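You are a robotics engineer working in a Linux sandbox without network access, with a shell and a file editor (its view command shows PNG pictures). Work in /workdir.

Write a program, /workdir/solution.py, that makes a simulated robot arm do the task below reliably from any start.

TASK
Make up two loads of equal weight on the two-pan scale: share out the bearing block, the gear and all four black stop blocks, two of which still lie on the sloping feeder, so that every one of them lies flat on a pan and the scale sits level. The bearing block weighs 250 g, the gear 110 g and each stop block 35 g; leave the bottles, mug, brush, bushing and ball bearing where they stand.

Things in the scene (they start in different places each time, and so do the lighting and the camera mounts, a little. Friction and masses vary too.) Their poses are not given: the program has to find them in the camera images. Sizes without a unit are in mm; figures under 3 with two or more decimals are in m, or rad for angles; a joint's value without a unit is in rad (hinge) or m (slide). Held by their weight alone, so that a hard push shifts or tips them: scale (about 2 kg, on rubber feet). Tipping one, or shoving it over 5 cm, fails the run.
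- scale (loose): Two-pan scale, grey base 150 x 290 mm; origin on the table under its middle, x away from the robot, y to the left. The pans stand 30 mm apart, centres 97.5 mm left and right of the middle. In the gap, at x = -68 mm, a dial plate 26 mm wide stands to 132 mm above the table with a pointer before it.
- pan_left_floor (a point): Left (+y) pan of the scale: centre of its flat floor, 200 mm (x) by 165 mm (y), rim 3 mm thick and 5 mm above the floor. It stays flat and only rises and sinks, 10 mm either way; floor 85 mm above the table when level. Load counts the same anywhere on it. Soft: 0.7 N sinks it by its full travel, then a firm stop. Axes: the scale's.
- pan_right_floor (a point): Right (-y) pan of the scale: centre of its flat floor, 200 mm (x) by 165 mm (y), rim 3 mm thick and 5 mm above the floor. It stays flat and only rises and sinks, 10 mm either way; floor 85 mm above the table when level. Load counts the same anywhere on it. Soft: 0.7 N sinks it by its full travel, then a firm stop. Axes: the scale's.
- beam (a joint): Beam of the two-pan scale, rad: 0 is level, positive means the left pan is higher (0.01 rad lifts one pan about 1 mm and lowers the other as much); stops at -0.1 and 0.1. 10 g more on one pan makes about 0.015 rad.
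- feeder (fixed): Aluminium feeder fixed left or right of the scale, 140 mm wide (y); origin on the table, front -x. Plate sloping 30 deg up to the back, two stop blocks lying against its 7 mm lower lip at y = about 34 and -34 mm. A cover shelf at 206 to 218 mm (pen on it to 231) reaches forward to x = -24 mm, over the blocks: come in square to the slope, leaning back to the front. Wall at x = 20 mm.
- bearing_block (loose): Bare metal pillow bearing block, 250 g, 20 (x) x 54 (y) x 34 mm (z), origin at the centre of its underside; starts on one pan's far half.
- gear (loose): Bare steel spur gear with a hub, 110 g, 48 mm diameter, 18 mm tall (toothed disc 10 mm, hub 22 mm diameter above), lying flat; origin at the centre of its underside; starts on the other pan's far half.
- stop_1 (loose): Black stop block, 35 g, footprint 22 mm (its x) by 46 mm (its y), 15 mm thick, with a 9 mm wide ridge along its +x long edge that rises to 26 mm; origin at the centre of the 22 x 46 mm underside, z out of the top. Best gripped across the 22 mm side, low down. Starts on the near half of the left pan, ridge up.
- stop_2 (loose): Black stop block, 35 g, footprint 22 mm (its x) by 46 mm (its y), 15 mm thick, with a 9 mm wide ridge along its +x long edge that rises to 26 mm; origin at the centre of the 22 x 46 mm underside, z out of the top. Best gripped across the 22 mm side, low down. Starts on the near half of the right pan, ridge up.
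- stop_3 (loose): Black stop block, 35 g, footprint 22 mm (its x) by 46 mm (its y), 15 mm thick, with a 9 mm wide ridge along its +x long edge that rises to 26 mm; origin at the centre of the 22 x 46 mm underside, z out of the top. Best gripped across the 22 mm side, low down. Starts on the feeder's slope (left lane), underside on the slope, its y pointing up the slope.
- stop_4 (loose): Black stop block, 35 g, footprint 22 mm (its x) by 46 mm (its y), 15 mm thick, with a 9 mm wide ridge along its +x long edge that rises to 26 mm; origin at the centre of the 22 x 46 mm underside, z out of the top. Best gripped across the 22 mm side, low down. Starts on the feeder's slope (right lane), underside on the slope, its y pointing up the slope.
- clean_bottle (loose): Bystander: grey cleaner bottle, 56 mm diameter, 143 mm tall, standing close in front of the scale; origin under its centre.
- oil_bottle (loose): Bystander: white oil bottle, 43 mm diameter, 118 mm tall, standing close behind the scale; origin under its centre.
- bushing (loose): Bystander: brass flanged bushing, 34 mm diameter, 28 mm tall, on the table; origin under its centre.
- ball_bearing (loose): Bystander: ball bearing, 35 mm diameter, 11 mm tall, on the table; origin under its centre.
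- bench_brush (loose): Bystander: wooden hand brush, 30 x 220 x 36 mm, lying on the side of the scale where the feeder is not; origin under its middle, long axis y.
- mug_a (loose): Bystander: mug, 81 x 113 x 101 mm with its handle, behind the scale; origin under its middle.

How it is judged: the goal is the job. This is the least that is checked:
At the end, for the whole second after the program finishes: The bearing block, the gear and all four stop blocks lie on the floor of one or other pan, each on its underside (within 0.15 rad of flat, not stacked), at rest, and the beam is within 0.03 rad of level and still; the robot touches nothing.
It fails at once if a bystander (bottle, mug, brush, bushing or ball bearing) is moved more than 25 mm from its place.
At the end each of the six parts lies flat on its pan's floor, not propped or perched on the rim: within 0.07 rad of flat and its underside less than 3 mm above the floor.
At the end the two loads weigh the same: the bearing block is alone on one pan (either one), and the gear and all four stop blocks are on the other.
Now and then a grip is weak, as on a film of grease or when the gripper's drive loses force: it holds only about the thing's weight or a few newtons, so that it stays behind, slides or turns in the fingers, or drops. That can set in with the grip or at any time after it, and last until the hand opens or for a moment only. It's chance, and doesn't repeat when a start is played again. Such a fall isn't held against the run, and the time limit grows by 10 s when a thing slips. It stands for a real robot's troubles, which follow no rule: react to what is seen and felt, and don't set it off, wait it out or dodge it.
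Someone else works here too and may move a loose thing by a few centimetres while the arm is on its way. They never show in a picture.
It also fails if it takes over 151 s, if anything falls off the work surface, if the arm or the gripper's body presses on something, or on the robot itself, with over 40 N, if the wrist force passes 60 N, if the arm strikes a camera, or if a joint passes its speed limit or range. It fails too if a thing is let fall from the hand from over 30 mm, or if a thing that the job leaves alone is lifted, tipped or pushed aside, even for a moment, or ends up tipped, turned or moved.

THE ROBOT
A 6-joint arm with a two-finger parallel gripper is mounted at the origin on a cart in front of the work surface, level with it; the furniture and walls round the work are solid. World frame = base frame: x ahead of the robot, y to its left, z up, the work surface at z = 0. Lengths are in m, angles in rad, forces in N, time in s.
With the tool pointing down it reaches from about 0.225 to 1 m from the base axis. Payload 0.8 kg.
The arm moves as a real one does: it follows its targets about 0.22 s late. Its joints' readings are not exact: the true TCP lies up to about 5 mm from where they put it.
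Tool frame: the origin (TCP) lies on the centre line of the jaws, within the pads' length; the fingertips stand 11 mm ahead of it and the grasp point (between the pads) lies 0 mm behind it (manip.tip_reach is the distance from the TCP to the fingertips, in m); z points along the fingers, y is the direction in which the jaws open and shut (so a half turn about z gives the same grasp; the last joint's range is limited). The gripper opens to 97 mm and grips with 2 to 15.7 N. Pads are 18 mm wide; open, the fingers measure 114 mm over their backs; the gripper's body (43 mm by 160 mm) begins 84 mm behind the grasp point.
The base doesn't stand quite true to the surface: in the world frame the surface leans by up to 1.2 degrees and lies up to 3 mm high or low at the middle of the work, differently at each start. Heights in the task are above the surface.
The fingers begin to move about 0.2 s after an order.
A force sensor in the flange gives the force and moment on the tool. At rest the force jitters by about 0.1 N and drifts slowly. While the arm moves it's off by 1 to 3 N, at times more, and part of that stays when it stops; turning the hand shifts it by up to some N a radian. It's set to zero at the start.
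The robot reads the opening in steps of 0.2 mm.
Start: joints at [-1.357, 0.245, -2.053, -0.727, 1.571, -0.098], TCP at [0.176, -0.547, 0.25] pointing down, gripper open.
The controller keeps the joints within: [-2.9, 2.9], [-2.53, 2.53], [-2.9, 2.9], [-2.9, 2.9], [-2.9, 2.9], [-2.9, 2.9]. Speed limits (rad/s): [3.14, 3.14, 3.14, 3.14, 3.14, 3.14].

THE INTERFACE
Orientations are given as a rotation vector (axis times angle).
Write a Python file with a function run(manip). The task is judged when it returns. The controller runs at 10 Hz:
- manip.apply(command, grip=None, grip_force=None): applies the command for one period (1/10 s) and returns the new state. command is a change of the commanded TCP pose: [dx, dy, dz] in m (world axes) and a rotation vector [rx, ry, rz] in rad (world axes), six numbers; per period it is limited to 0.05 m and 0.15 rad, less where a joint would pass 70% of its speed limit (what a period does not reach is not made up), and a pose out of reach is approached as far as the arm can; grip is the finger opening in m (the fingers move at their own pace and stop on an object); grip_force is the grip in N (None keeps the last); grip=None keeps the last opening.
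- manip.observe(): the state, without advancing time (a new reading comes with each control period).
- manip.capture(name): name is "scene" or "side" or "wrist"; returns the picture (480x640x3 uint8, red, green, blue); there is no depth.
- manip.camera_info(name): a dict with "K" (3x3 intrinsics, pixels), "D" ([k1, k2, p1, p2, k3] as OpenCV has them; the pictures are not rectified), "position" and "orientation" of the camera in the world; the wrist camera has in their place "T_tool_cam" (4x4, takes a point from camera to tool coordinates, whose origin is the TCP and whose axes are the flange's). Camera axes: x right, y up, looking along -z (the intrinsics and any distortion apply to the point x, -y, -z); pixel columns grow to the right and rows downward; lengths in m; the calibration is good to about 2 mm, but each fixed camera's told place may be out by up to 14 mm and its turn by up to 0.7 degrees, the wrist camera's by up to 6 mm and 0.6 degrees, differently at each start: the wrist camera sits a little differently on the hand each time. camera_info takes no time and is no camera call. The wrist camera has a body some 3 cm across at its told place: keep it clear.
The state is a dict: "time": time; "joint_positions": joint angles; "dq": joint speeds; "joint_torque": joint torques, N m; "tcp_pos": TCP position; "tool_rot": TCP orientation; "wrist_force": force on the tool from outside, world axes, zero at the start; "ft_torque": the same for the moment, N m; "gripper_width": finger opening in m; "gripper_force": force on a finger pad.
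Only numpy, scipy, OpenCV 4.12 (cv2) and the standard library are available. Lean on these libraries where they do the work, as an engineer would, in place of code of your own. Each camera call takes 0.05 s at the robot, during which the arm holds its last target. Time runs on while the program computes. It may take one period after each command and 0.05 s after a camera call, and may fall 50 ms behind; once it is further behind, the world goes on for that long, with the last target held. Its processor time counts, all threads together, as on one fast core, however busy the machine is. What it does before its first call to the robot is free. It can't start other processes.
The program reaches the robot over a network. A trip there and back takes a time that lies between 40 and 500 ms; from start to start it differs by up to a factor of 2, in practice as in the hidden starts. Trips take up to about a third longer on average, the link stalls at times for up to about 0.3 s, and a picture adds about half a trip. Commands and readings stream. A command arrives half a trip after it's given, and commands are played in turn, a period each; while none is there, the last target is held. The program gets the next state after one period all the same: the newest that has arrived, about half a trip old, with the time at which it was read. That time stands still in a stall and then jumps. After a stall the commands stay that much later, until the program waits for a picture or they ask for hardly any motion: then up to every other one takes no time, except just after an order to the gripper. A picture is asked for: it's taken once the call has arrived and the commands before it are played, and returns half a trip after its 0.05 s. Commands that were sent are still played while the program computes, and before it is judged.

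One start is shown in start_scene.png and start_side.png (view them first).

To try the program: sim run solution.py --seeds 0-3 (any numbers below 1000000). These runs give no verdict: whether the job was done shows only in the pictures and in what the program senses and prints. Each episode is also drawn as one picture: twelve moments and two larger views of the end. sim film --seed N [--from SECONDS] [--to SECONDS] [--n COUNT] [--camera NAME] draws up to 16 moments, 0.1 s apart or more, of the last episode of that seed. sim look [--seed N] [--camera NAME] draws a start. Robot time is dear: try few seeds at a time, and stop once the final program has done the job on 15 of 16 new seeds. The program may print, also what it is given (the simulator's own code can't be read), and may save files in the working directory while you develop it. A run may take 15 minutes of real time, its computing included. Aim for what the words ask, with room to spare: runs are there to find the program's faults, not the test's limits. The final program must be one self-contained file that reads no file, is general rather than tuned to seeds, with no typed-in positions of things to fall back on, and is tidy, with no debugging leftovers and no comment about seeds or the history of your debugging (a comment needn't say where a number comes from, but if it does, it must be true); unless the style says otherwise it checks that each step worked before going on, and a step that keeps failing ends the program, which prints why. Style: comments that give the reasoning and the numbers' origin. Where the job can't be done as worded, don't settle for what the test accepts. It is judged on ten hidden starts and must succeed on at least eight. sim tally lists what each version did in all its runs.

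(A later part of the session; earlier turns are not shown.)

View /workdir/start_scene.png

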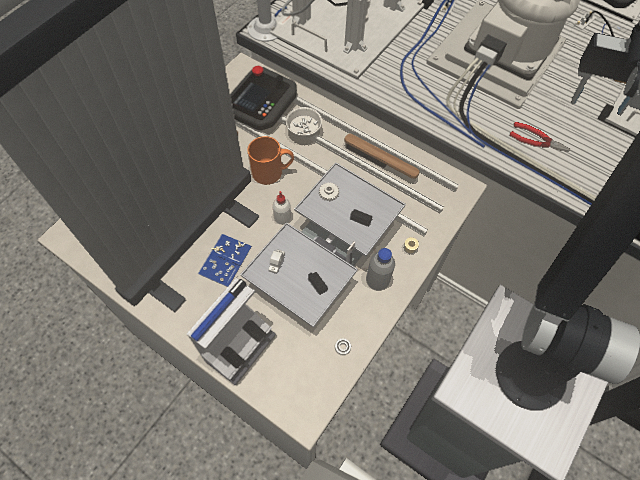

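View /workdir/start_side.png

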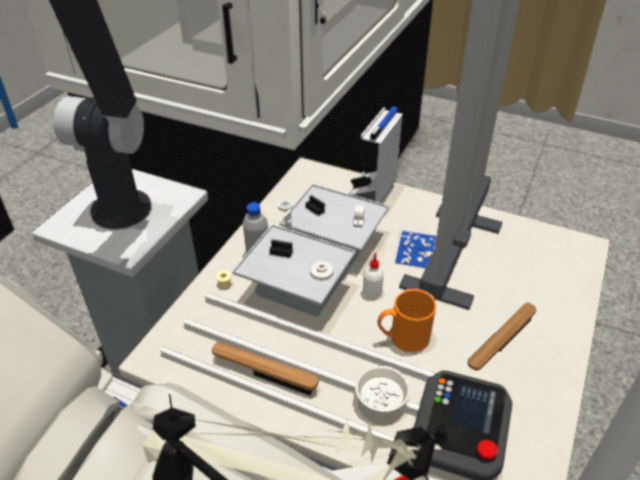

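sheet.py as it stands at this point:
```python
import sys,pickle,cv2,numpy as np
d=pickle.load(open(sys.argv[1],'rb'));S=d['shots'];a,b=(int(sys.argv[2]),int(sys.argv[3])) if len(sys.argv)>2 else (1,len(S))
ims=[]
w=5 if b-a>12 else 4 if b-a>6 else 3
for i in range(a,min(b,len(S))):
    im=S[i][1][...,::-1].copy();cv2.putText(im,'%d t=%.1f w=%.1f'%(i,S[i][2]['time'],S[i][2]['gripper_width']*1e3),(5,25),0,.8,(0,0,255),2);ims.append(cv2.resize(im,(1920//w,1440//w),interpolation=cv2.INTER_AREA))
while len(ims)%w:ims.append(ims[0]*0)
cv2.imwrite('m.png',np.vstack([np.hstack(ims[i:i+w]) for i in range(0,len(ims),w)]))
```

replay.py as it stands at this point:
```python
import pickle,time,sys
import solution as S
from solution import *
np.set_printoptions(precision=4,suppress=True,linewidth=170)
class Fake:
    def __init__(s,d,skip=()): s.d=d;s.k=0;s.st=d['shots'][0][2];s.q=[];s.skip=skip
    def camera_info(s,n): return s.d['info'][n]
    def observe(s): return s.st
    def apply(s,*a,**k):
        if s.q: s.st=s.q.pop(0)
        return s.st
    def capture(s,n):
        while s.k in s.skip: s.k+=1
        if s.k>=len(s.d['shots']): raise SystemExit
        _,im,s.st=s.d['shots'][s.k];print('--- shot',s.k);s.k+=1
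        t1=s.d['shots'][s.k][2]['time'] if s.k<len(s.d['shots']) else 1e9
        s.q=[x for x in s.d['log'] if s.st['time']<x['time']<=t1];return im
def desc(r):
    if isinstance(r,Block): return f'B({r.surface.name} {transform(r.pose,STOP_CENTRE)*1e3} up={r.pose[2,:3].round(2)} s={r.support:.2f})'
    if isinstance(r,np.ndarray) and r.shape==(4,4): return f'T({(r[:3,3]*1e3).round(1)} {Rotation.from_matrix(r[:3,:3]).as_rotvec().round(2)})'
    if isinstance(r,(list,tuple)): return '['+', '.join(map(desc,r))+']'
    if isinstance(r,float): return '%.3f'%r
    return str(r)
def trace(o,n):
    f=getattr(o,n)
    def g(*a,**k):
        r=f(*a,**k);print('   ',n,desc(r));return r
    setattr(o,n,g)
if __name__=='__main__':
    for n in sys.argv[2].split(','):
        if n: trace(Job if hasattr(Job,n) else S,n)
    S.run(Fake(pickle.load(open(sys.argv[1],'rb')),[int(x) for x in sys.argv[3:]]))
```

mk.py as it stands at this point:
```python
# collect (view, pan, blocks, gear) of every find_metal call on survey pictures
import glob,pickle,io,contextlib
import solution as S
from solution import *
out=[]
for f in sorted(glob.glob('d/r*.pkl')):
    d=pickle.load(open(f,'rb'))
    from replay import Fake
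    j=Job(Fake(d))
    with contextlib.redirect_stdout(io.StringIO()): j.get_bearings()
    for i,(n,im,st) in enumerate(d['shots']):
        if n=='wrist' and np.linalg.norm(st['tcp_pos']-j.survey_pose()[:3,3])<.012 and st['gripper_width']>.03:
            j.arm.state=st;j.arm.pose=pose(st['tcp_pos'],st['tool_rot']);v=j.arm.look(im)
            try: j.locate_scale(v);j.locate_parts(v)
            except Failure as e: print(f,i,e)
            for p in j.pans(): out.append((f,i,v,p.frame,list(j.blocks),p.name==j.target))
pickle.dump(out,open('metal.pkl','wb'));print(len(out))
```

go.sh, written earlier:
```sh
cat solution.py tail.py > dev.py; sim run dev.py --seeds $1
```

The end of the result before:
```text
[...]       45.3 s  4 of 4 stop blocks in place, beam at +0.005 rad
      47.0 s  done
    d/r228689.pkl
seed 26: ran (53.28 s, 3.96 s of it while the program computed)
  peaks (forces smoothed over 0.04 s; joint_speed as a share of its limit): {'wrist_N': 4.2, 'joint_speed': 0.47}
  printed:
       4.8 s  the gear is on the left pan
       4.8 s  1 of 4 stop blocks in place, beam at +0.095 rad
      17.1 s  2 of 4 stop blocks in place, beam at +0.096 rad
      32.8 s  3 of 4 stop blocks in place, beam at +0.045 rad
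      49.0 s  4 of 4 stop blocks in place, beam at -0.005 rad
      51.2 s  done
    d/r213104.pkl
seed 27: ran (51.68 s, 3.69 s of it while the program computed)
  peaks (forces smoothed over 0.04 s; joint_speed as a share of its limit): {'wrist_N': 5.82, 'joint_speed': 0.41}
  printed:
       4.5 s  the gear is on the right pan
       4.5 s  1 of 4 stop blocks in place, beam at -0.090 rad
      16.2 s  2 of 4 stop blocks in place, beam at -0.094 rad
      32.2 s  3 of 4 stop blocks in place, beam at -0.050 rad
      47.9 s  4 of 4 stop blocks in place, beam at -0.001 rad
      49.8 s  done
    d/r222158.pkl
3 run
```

```bash
cd /workdir; sh go.sh 8 "2:0.13"; sh go.sh 5 "2:0.015"
```

```text
seed 8: ran (122.95 s, 13.25 s of it while the program computed)
  peaks (forces smoothed over 0.04 s; joint_speed as a share of its limit): {'wrist_N': 3.95, 'joint_speed': 0.55}
  printed:
       4.2 s  the gear is on the right pan
       4.2 s  1 of 4 stop blocks in place, beam at -0.096 rad
      11.4 s  the pan does not look as expected; surveying again
      20.9 s  2 of 4 stop blocks in place, beam at -0.099 rad
      30.7 s  the block has shifted in the fingers
      31.4 s  the block slipped out of the fingers
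      33.3 s  2 of 4 stop blocks in place, beam at -0.100 rad
      47.7 s  3 of 4 stop blocks in place, beam at -0.056 rad
      56.9 s  a stop block is nowhere to be seen
      58.7 s  3 of 4 stop blocks in place, beam at -0.056 rad
      65.6 s  there is no room to grip the block
      68.1 s  3 of 4 stop blocks in place, beam at -0.057 rad
      77.1 s  a stop block is nowhere to be seen
      78.9 s  3 of 4 stop blocks in place, beam at -0.054 rad
      88.0 s  a stop block is nowhere to be seen
      90.0 s  3 of 4 stop blocks in place, beam at -0.053 rad
      99.1 s  a stop block is nowhere to be seen
     101.0 s  3 of 4 stop blocks in place, beam at -0.056 rad
     110.0 s  a stop block is nowhere to be seen
     112.0 s  3 of 4 stop blocks in place, beam at -0.059 rad
     121.3 s  a stop block is nowhere to be seen
     121.3 s  giving up: too many steps failed
    d/r220371.pkl
1 run
seed 5: ran (78.78 s, 5.93 s of it while the program computed)
  peaks (forces smoothed over 0.04 s; joint_speed as a share of its limit): {'wrist_N': 3.99, 'joint_speed': 0.5}
  printed:
       4.3 s  the gear is on the left pan
       4.3 s  1 of 4 stop blocks in place, beam at +0.106 rad
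      16.3 s  2 of 4 stop blocks in place, beam at +0.099 rad
      25.1 s  the block slipped out of the fingers
      26.8 s  2 of 4 stop blocks in place, beam at +0.097 rad
      37.1 s  the pan does not look as expected; surveying again
      41.9 s  the pan does not look as expected; surveying again
      46.6 s  the pan does not look as expected; surveying again
      54.0 s  3 of 4 stop blocks in place, beam at +0.048 rad
      75.2 s  4 of 4 stop blocks in place, beam at +0.000 rad
      76.9 s  done
    d/r233706.pkl
1 run
```

```bash
cd /workdir; python3 sheet.py d/r220371.pkl 2 22; cp m.png m0.png; python3 sheet.py d/r233706.pkl 8 20; python3 replay.py d/r220371.pkl fit_scale,fit_block,find_metal,pan_unchanged | sed -n '/shot 3$/,/shot 4$/p'| cut -c1-130; python3 replay.py d/r233706.pkl fit_scale,fit_block,find_metal,pan_unchanged,plan_place | sed -n '/shot 9$/,/shot 13$/p'| cut -c1-130
```

View /workdir/m0.png

View /workdir/m.png

```text
--- shot 3
    fit_block [T([602.7  -7.8 107.1] [0.01 0.02 1.63]), 0.947]
    fit_scale [T([532.2  30.9  -4.8] [-0.01  0.02  0.07]), -0.100, 0.500]
    fit_scale [T([533.6  32.3  -2.8] [-0.    0.01  0.07]), -0.099, 1.000]
    find_metal [0.425, T([601.4 -87.7  91.7] [-0.    0.01  0.07])]
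    pan_unchanged False
  11.4 s  the pan does not look as expected; surveying again
--- shot 4
--- shot 9
    fit_block [T([ 525.  -320.1   50.4] [ 0.4  -0.43 -1.62]), 0.969]
    fit_block [T([ 525.4 -320.1   49. ] [ 0.41 -0.43 -1.62]), 1.000]
    plan_place [T([554.1  72.  104. ] [-3.11  0.09 -0.25]), 1]
--- shot 10
    fit_block [T([553.8  72.  105.7] [ 0.01  0.03 -1.62]), 0.871]
    fit_scale [T([559.4  26.8  -3.7] [ 0.02  0.01 -0.05]), 0.100, 0.476]
    fit_scale [T([559.3  26.7  -3.5] [ 0.02  0.01 -0.05]), 0.099, 0.884]
    find_metal [0.161, T([616.  118.1  92.7] [ 0.02  0.01 -0.05])]
    pan_unchanged False
  37.1 s  the pan does not look as expected; surveying again
--- shot 11
    fit_scale [T([558.9  26.1  -3.5] [ 0.01  0.01 -0.05]), 0.092, 0.820]
    fit_scale [T([558.7  25.8  -3.1] [ 0.02  0.01 -0.05]), 0.098, 0.906]
    fit_scale [T([558.6  25.8  -3.1] [ 0.02  0.01 -0.05]), 0.098, 0.919]
    fit_block [T([532.5 149.5  94.6] [ 0.02 -0.01  1.73]), 1.000]
    fit_block [T([584.1 171.2  94.7] [ 0.02 -0.01  1.52]), 1.000]
    fit_block [T([574.5  45.7  91.9] [ 0.02 -0.01  1.38]), 0.243]
    fit_block [T([574.5  45.   91.9] [ 0.01  0.02 -1.67]), 0.343]
    fit_block [T([575.1  43.9  91.9] [ 0.02 -0.01  1.52]), 0.314]
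    fit_block [T([574.8  44.1  91.9] [ 0.01  0.02 -1.62]), 0.565]
    fit_block [T([ 467.  -136.6   69.7] [0.02 0.01 0.44]), 0.137]
    fit_block [T([ 469.1 -132.9   69.7] [-0.    0.03 -2.53]), 0.119]
    fit_block [T([ 466.3 -130.7   69.8] [0.02 0.01 0.44]), 0.101]
    fit_block [T([ 472.9 -128.9   69.8] [-0.    0.03 -2.44]), 0.203]
    find_metal [0.154, T([603.6 114.6  93.1] [ 0.02  0.01 -0.05])]
    find_metal [0.245, T([607.2 -62.4  69.8] [0.02 0.01 0.29])]
    plan_place [T([554.3  72.5 104.5] [-3.11  0.09 -0.26]), 1]
--- shot 12
    fit_block [T([554.3  72.6 107.8] [ 0.01  0.02 -1.62]), 0.901]
    fit_scale [T([558.4  27.2  -3.1] [ 0.02  0.01 -0.05]), 0.098, 0.534]
    fit_scale [T([558.6  27.   -4.4] [ 0.02  0.01 -0.05]), 0.098, 0.856]
    find_metal [0.155, T([615.3 118.3  91.7] [ 0.02  0.01 -0.05])]
    pan_unchanged False
  41.9 s  the pan does not look as expected; surveying again
--- shot 13
```

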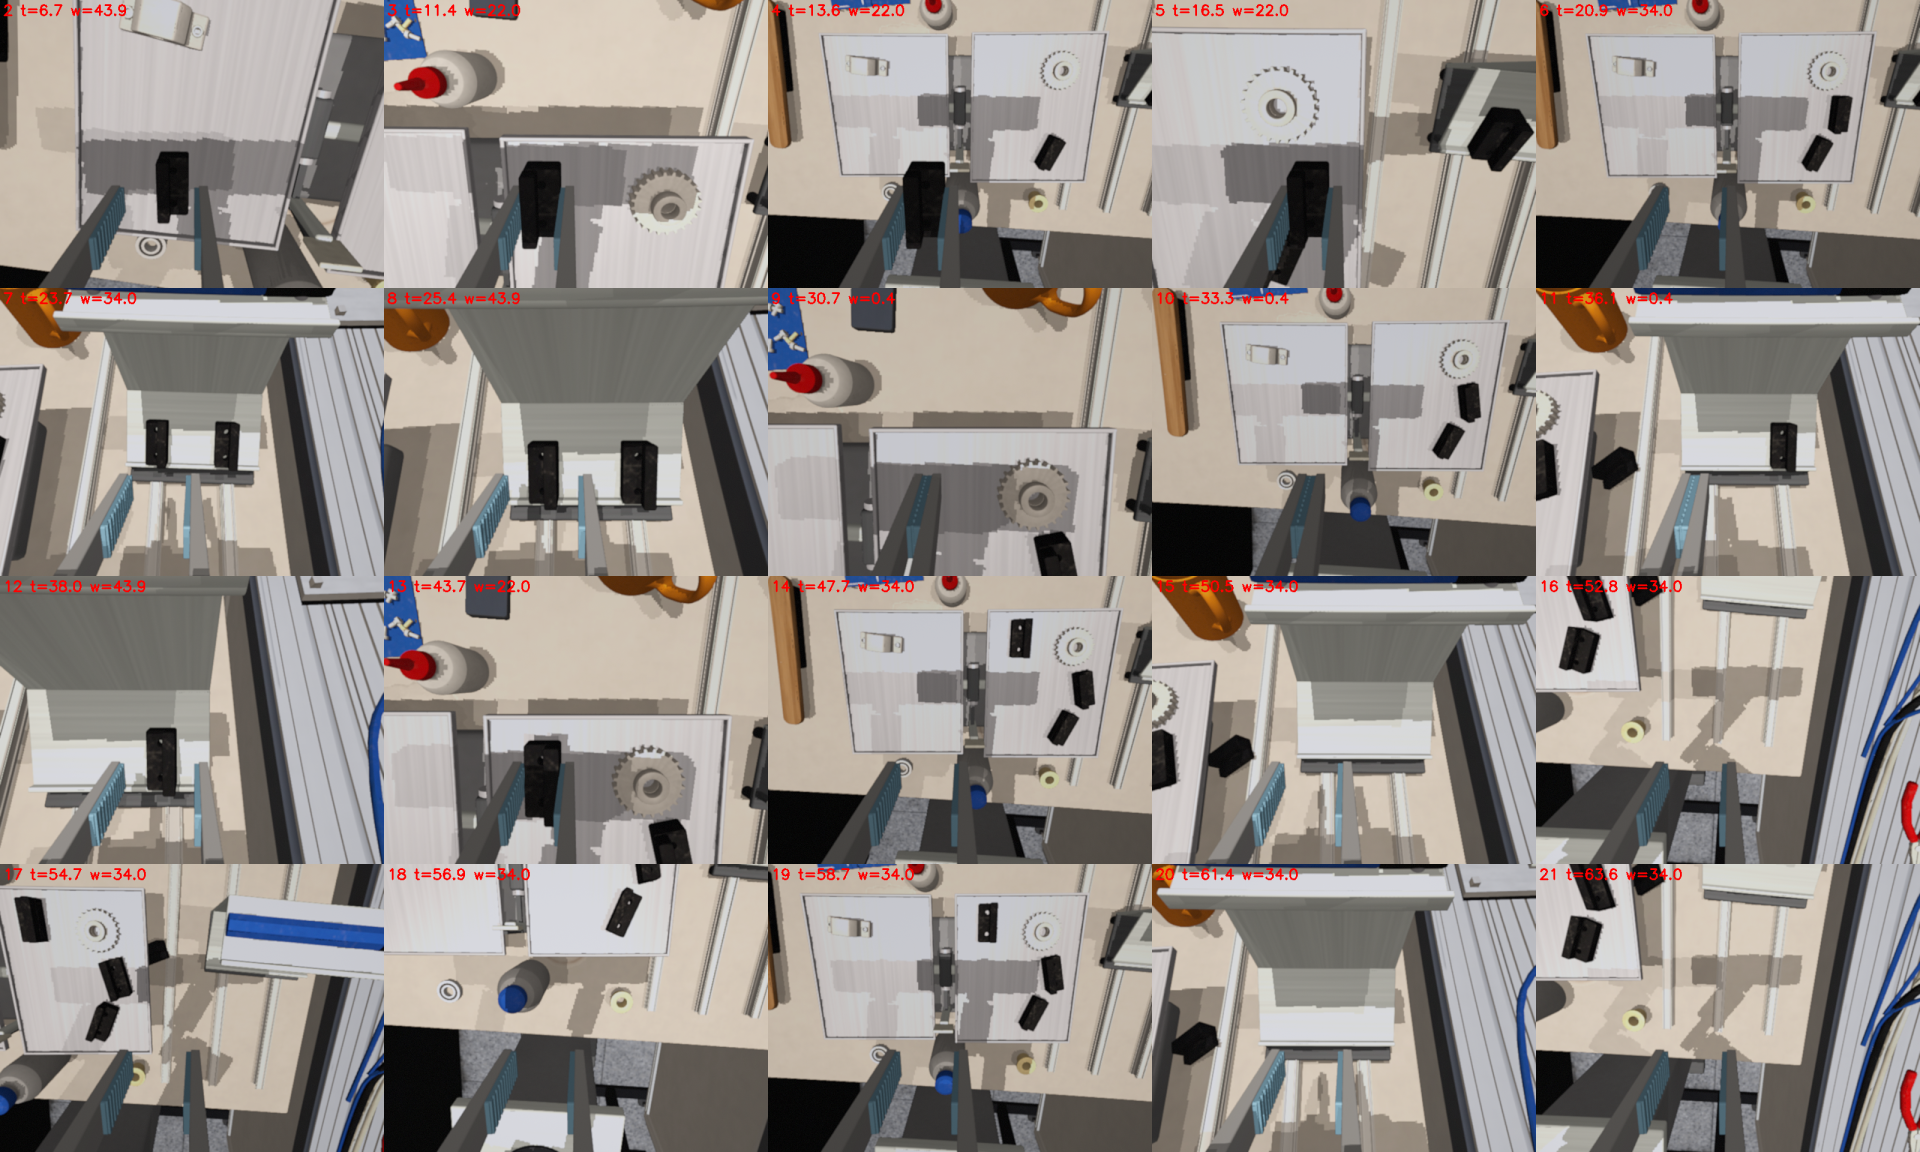

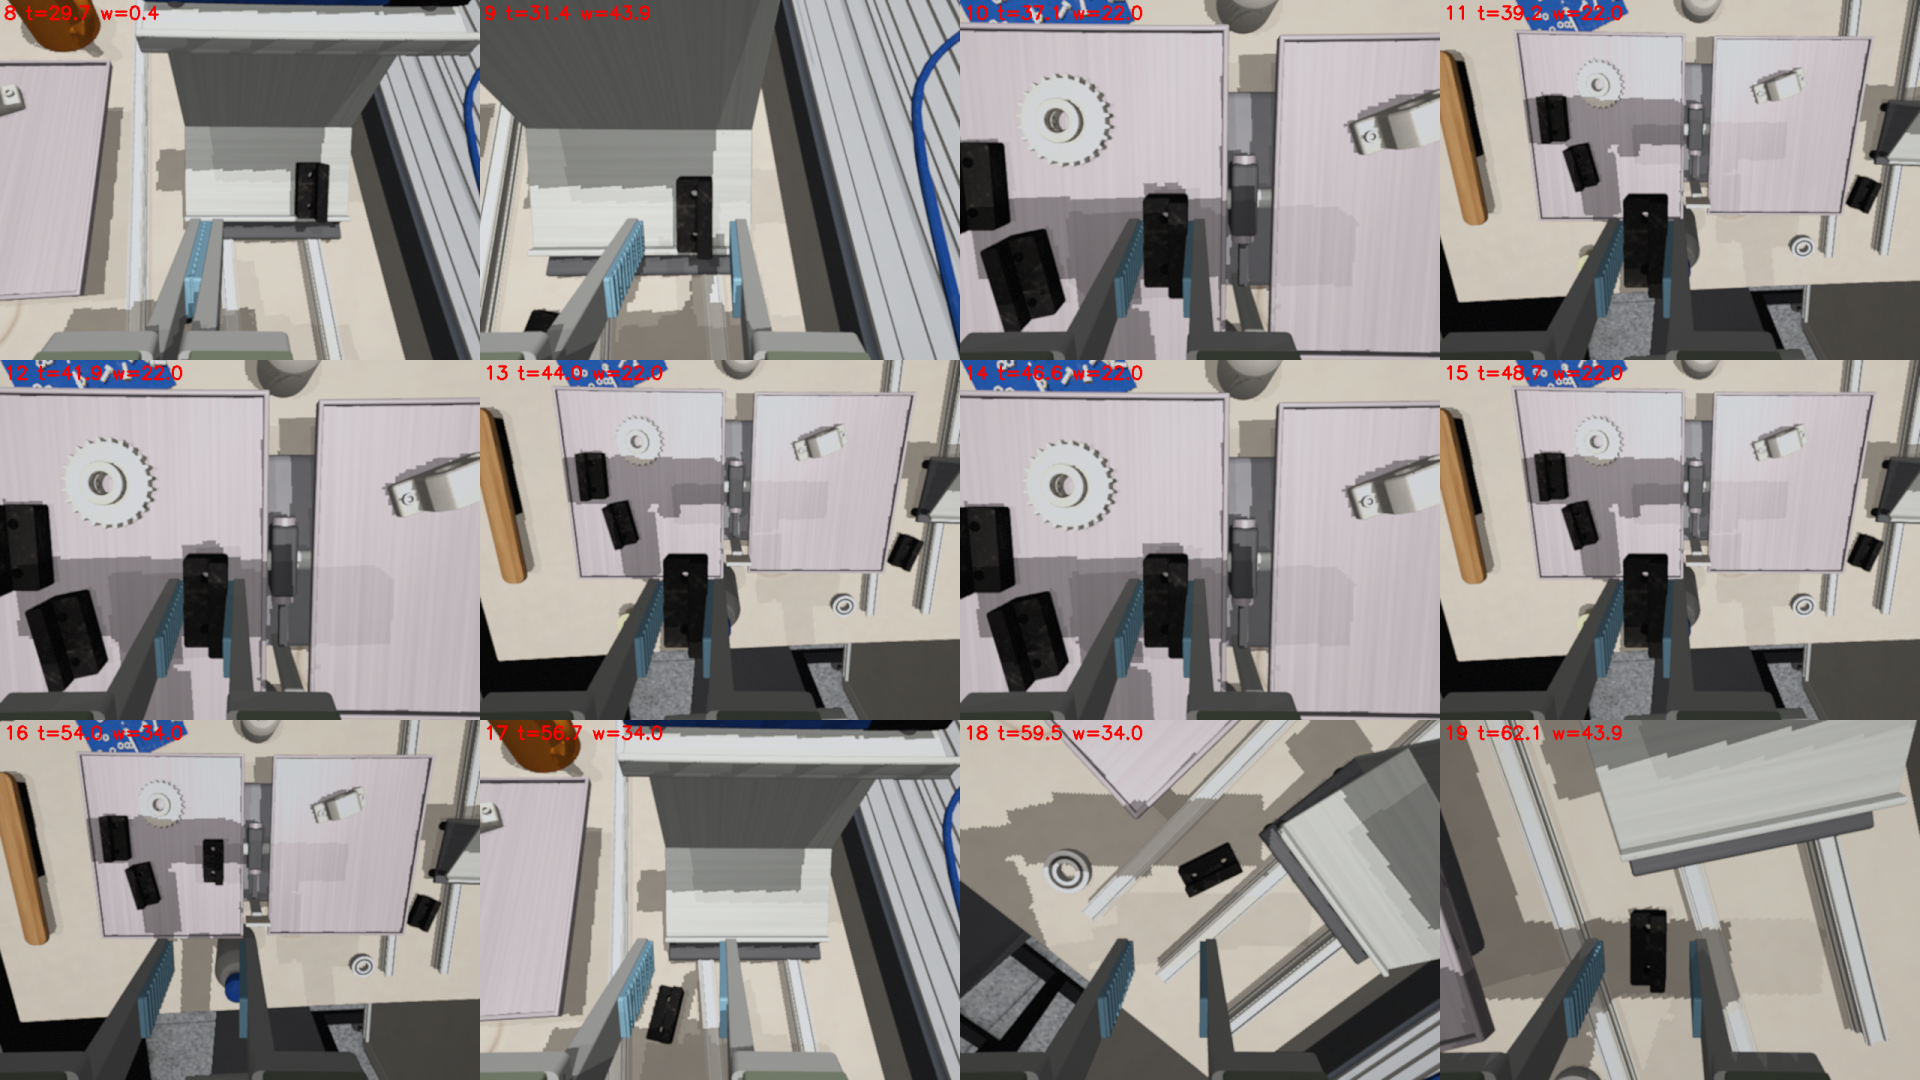

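```bash
cd /workdir; python3 mk.py; python3 - <<'E'
exec(open('t8.py').read().split("W={")[0])
step=1.5*MM
def ring(x,y):
    r=np.hypot(x,y)/MM
    return 1.*(((r>20)&(r<25))|(r<12))-((r>28)&(r<34))-((r>14.5)&(r<17.5))
def teeth(x,y):
    r=np.hypot(x,y)/MM
    return 1.*((r>20)&(r<25))-((r>28)&(r<34))-((r>14.5)&(r<17.5))
def go(m,free,sh):
    md=np.median(m[free]);m=np.pad(np.where(free,m,md),30,constant_values=md)
    s,T=match_shape(m,step,sh,[30*step]*2,[0]);c=(T[:2,3]/step+np.array(m.shape)//2).astype(int);m2=m.copy();cv2.circle(m2,(int(c[1]),int(c[0])),19,float(md),-1)
    return s,match_shape(m2,step,sh,[30*step]*2,[0])[0],T[:2,3]
rows={};ims=[]
for f,i,v,pan,bl,g in D:
    if not g:continue
    free,M=maps(v,pan,bl)
    a=run((M['warm']+M['shine']+M['tex'])/3,free,True);b=go(M['tex'],free,ring);c=go(M['tex'],free,teeth)
    rows.setdefault(f,[]).append((a,b,c))
    if len(rows[f])==1:
        im=cv2.cvtColor(v.top_view(v.grey,pan@pose([*b[2],.01]),[.04,.04],.0005).astype('u1'),8);cv2.circle(im,(80,80),48,(0,0,255));ims.append(im)
for f,r in rows.items():
    print(f[3:9],*['| s %.2f ratio %.1f'%(min(x[k][0] for x in r),min(x[k][0]/x[k][1] for x in r)) for k in range(3)],'| a-b %.1f b-c %.1f'%tuple(max(norm(x[p][2]-x[q][2]) for x in r)*1e3 for p,q in((0,1),(1,2))))
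while len(ims)%9:ims.append(ims[0]*0)
cv2.imwrite('m.png',np.vstack([np.hstack(ims[i:i+9]) for i in range(0,len(ims),9)]))
E
```

View /workdir/m.png

```text
200
195814 | s 0.48 ratio 8.0 | s 0.72 ratio 7.1 | s 0.67 ratio 5.7 | a-b 0.0 b-c 0.0
196458 | s 0.56 ratio 13.3 | s 0.50 ratio 3.1 | s 0.41 ratio 1.8 | a-b 2.1 b-c 2.1
197253 | s 0.19 ratio 5.3 | s 0.73 ratio 8.9 | s 0.66 ratio 8.7 | a-b 3.0 b-c 0.0
199431 | s 0.50 ratio 14.5 | s 0.63 ratio 4.5 | s 0.57 ratio 4.5 | a-b 0.0 b-c 1.5
204723 | s 0.46 ratio 7.8 | s 0.56 ratio 3.3 | s 0.49 ratio 3.7 | a-b 1.5 b-c 1.5
205933 | s 0.55 ratio 10.2 | s 0.58 ratio 3.7 | s 0.55 ratio 2.2 | a-b 1.5 b-c 0.0
207455 | s 0.20 ratio 5.9 | s 0.77 ratio 5.9 | s 0.69 ratio 4.6 | a-b 3.0 b-c 0.0
208218 | s 0.21 ratio 4.0 | s 0.74 ratio 5.4 | s 0.68 ratio 3.5 | a-b 1.5 b-c 0.0
210735 | s 0.50 ratio 6.2 | s 0.45 ratio 2.5 | s 0.41 ratio 1.9 | a-b 1.5 b-c 0.0
211291 | s 0.59 ratio 11.9 | s 0.69 ratio 4.7 | s 0.65 ratio 3.3 | a-b 1.5 b-c 0.0
213104 | s 0.56 ratio 6.7 | s 0.56 ratio 6.4 | s 0.44 ratio 3.1 | a-b 1.5 b-c 1.5
215382 | s 0.40 ratio 3.4 | s 0.42 ratio 2.6 | s 0.34 ratio 1.9 | a-b 1.5 b-c 1.5
220371 | s 0.18 ratio 2.3 | s 0.68 ratio 4.1 | s 0.61 ratio 4.6 | a-b 3.0 b-c 0.0
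222158 | s 0.56 ratio 8.6 | s 0.66 ratio 7.1 | s 0.57 ratio 6.2 | a-b 0.0 b-c 0.0
222293 | s 0.36 ratio 2.9 | s 0.70 ratio 9.4 | s 0.62 ratio 5.8 | a-b 0.0 b-c 1.5
222964 | s 0.65 ratio 7.2 | s 0.59 ratio 2.8 | s 0.51 ratio 2.0 | a-b 1.5 b-c 0.0
224875 | s 0.67 ratio 7.5 | s 0.64 ratio 11.9 | s 0.56 ratio 7.5 | a-b 1.5 b-c 1.5
225025 | s 0.30 ratio 5.4 | s 0.69 ratio 8.4 | s 0.60 ratio 6.2 | a-b 1.5 b-c 1.5
228689 | s 0.52 ratio 9.2 | s 0.51 ratio 2.5 | s 0.49 ratio 2.3 | a-b 2.1 b-c 1.5
229546 | s 0.48 ratio 6.9 | s 0.72 ratio 11.7 | s 0.64 ratio 10.7 | a-b 0.0 b-c 0.0
229587 | s 0.55 ratio 7.0 | s 0.65 ratio 12.7 | s 0.59 ratio 8.3 | a-b 2.1 b-c 1.5
233706 | s 0.18 ratio 3.4 | s 0.67 ratio 5.1 | s 0.59 ratio 3.4 | a-b 3.4 b-c 0.0
236499 | s 0.49 ratio 2.9 | s 0.61 ratio 4.3 | s 0.51 ratio 2.9 | a-b 1.5 b-c 1.5
237765 | s 0.61 ratio 10.8 | s 0.66 ratio 4.3 | s 0.59 ratio 3.8 | a-b 1.5 b-c 0.0
246894 | s 0.38 ratio 4.0 | s 0.67 ratio 7.0 | s 0.60 ratio 4.6 | a-b 1.5 b-c 0.0
261106 | s 0.68 ratio 17.7 | s 0.67 ratio 5.8 | s 0.59 ratio 4.5 | a-b 0.0 b-c 0.0
```

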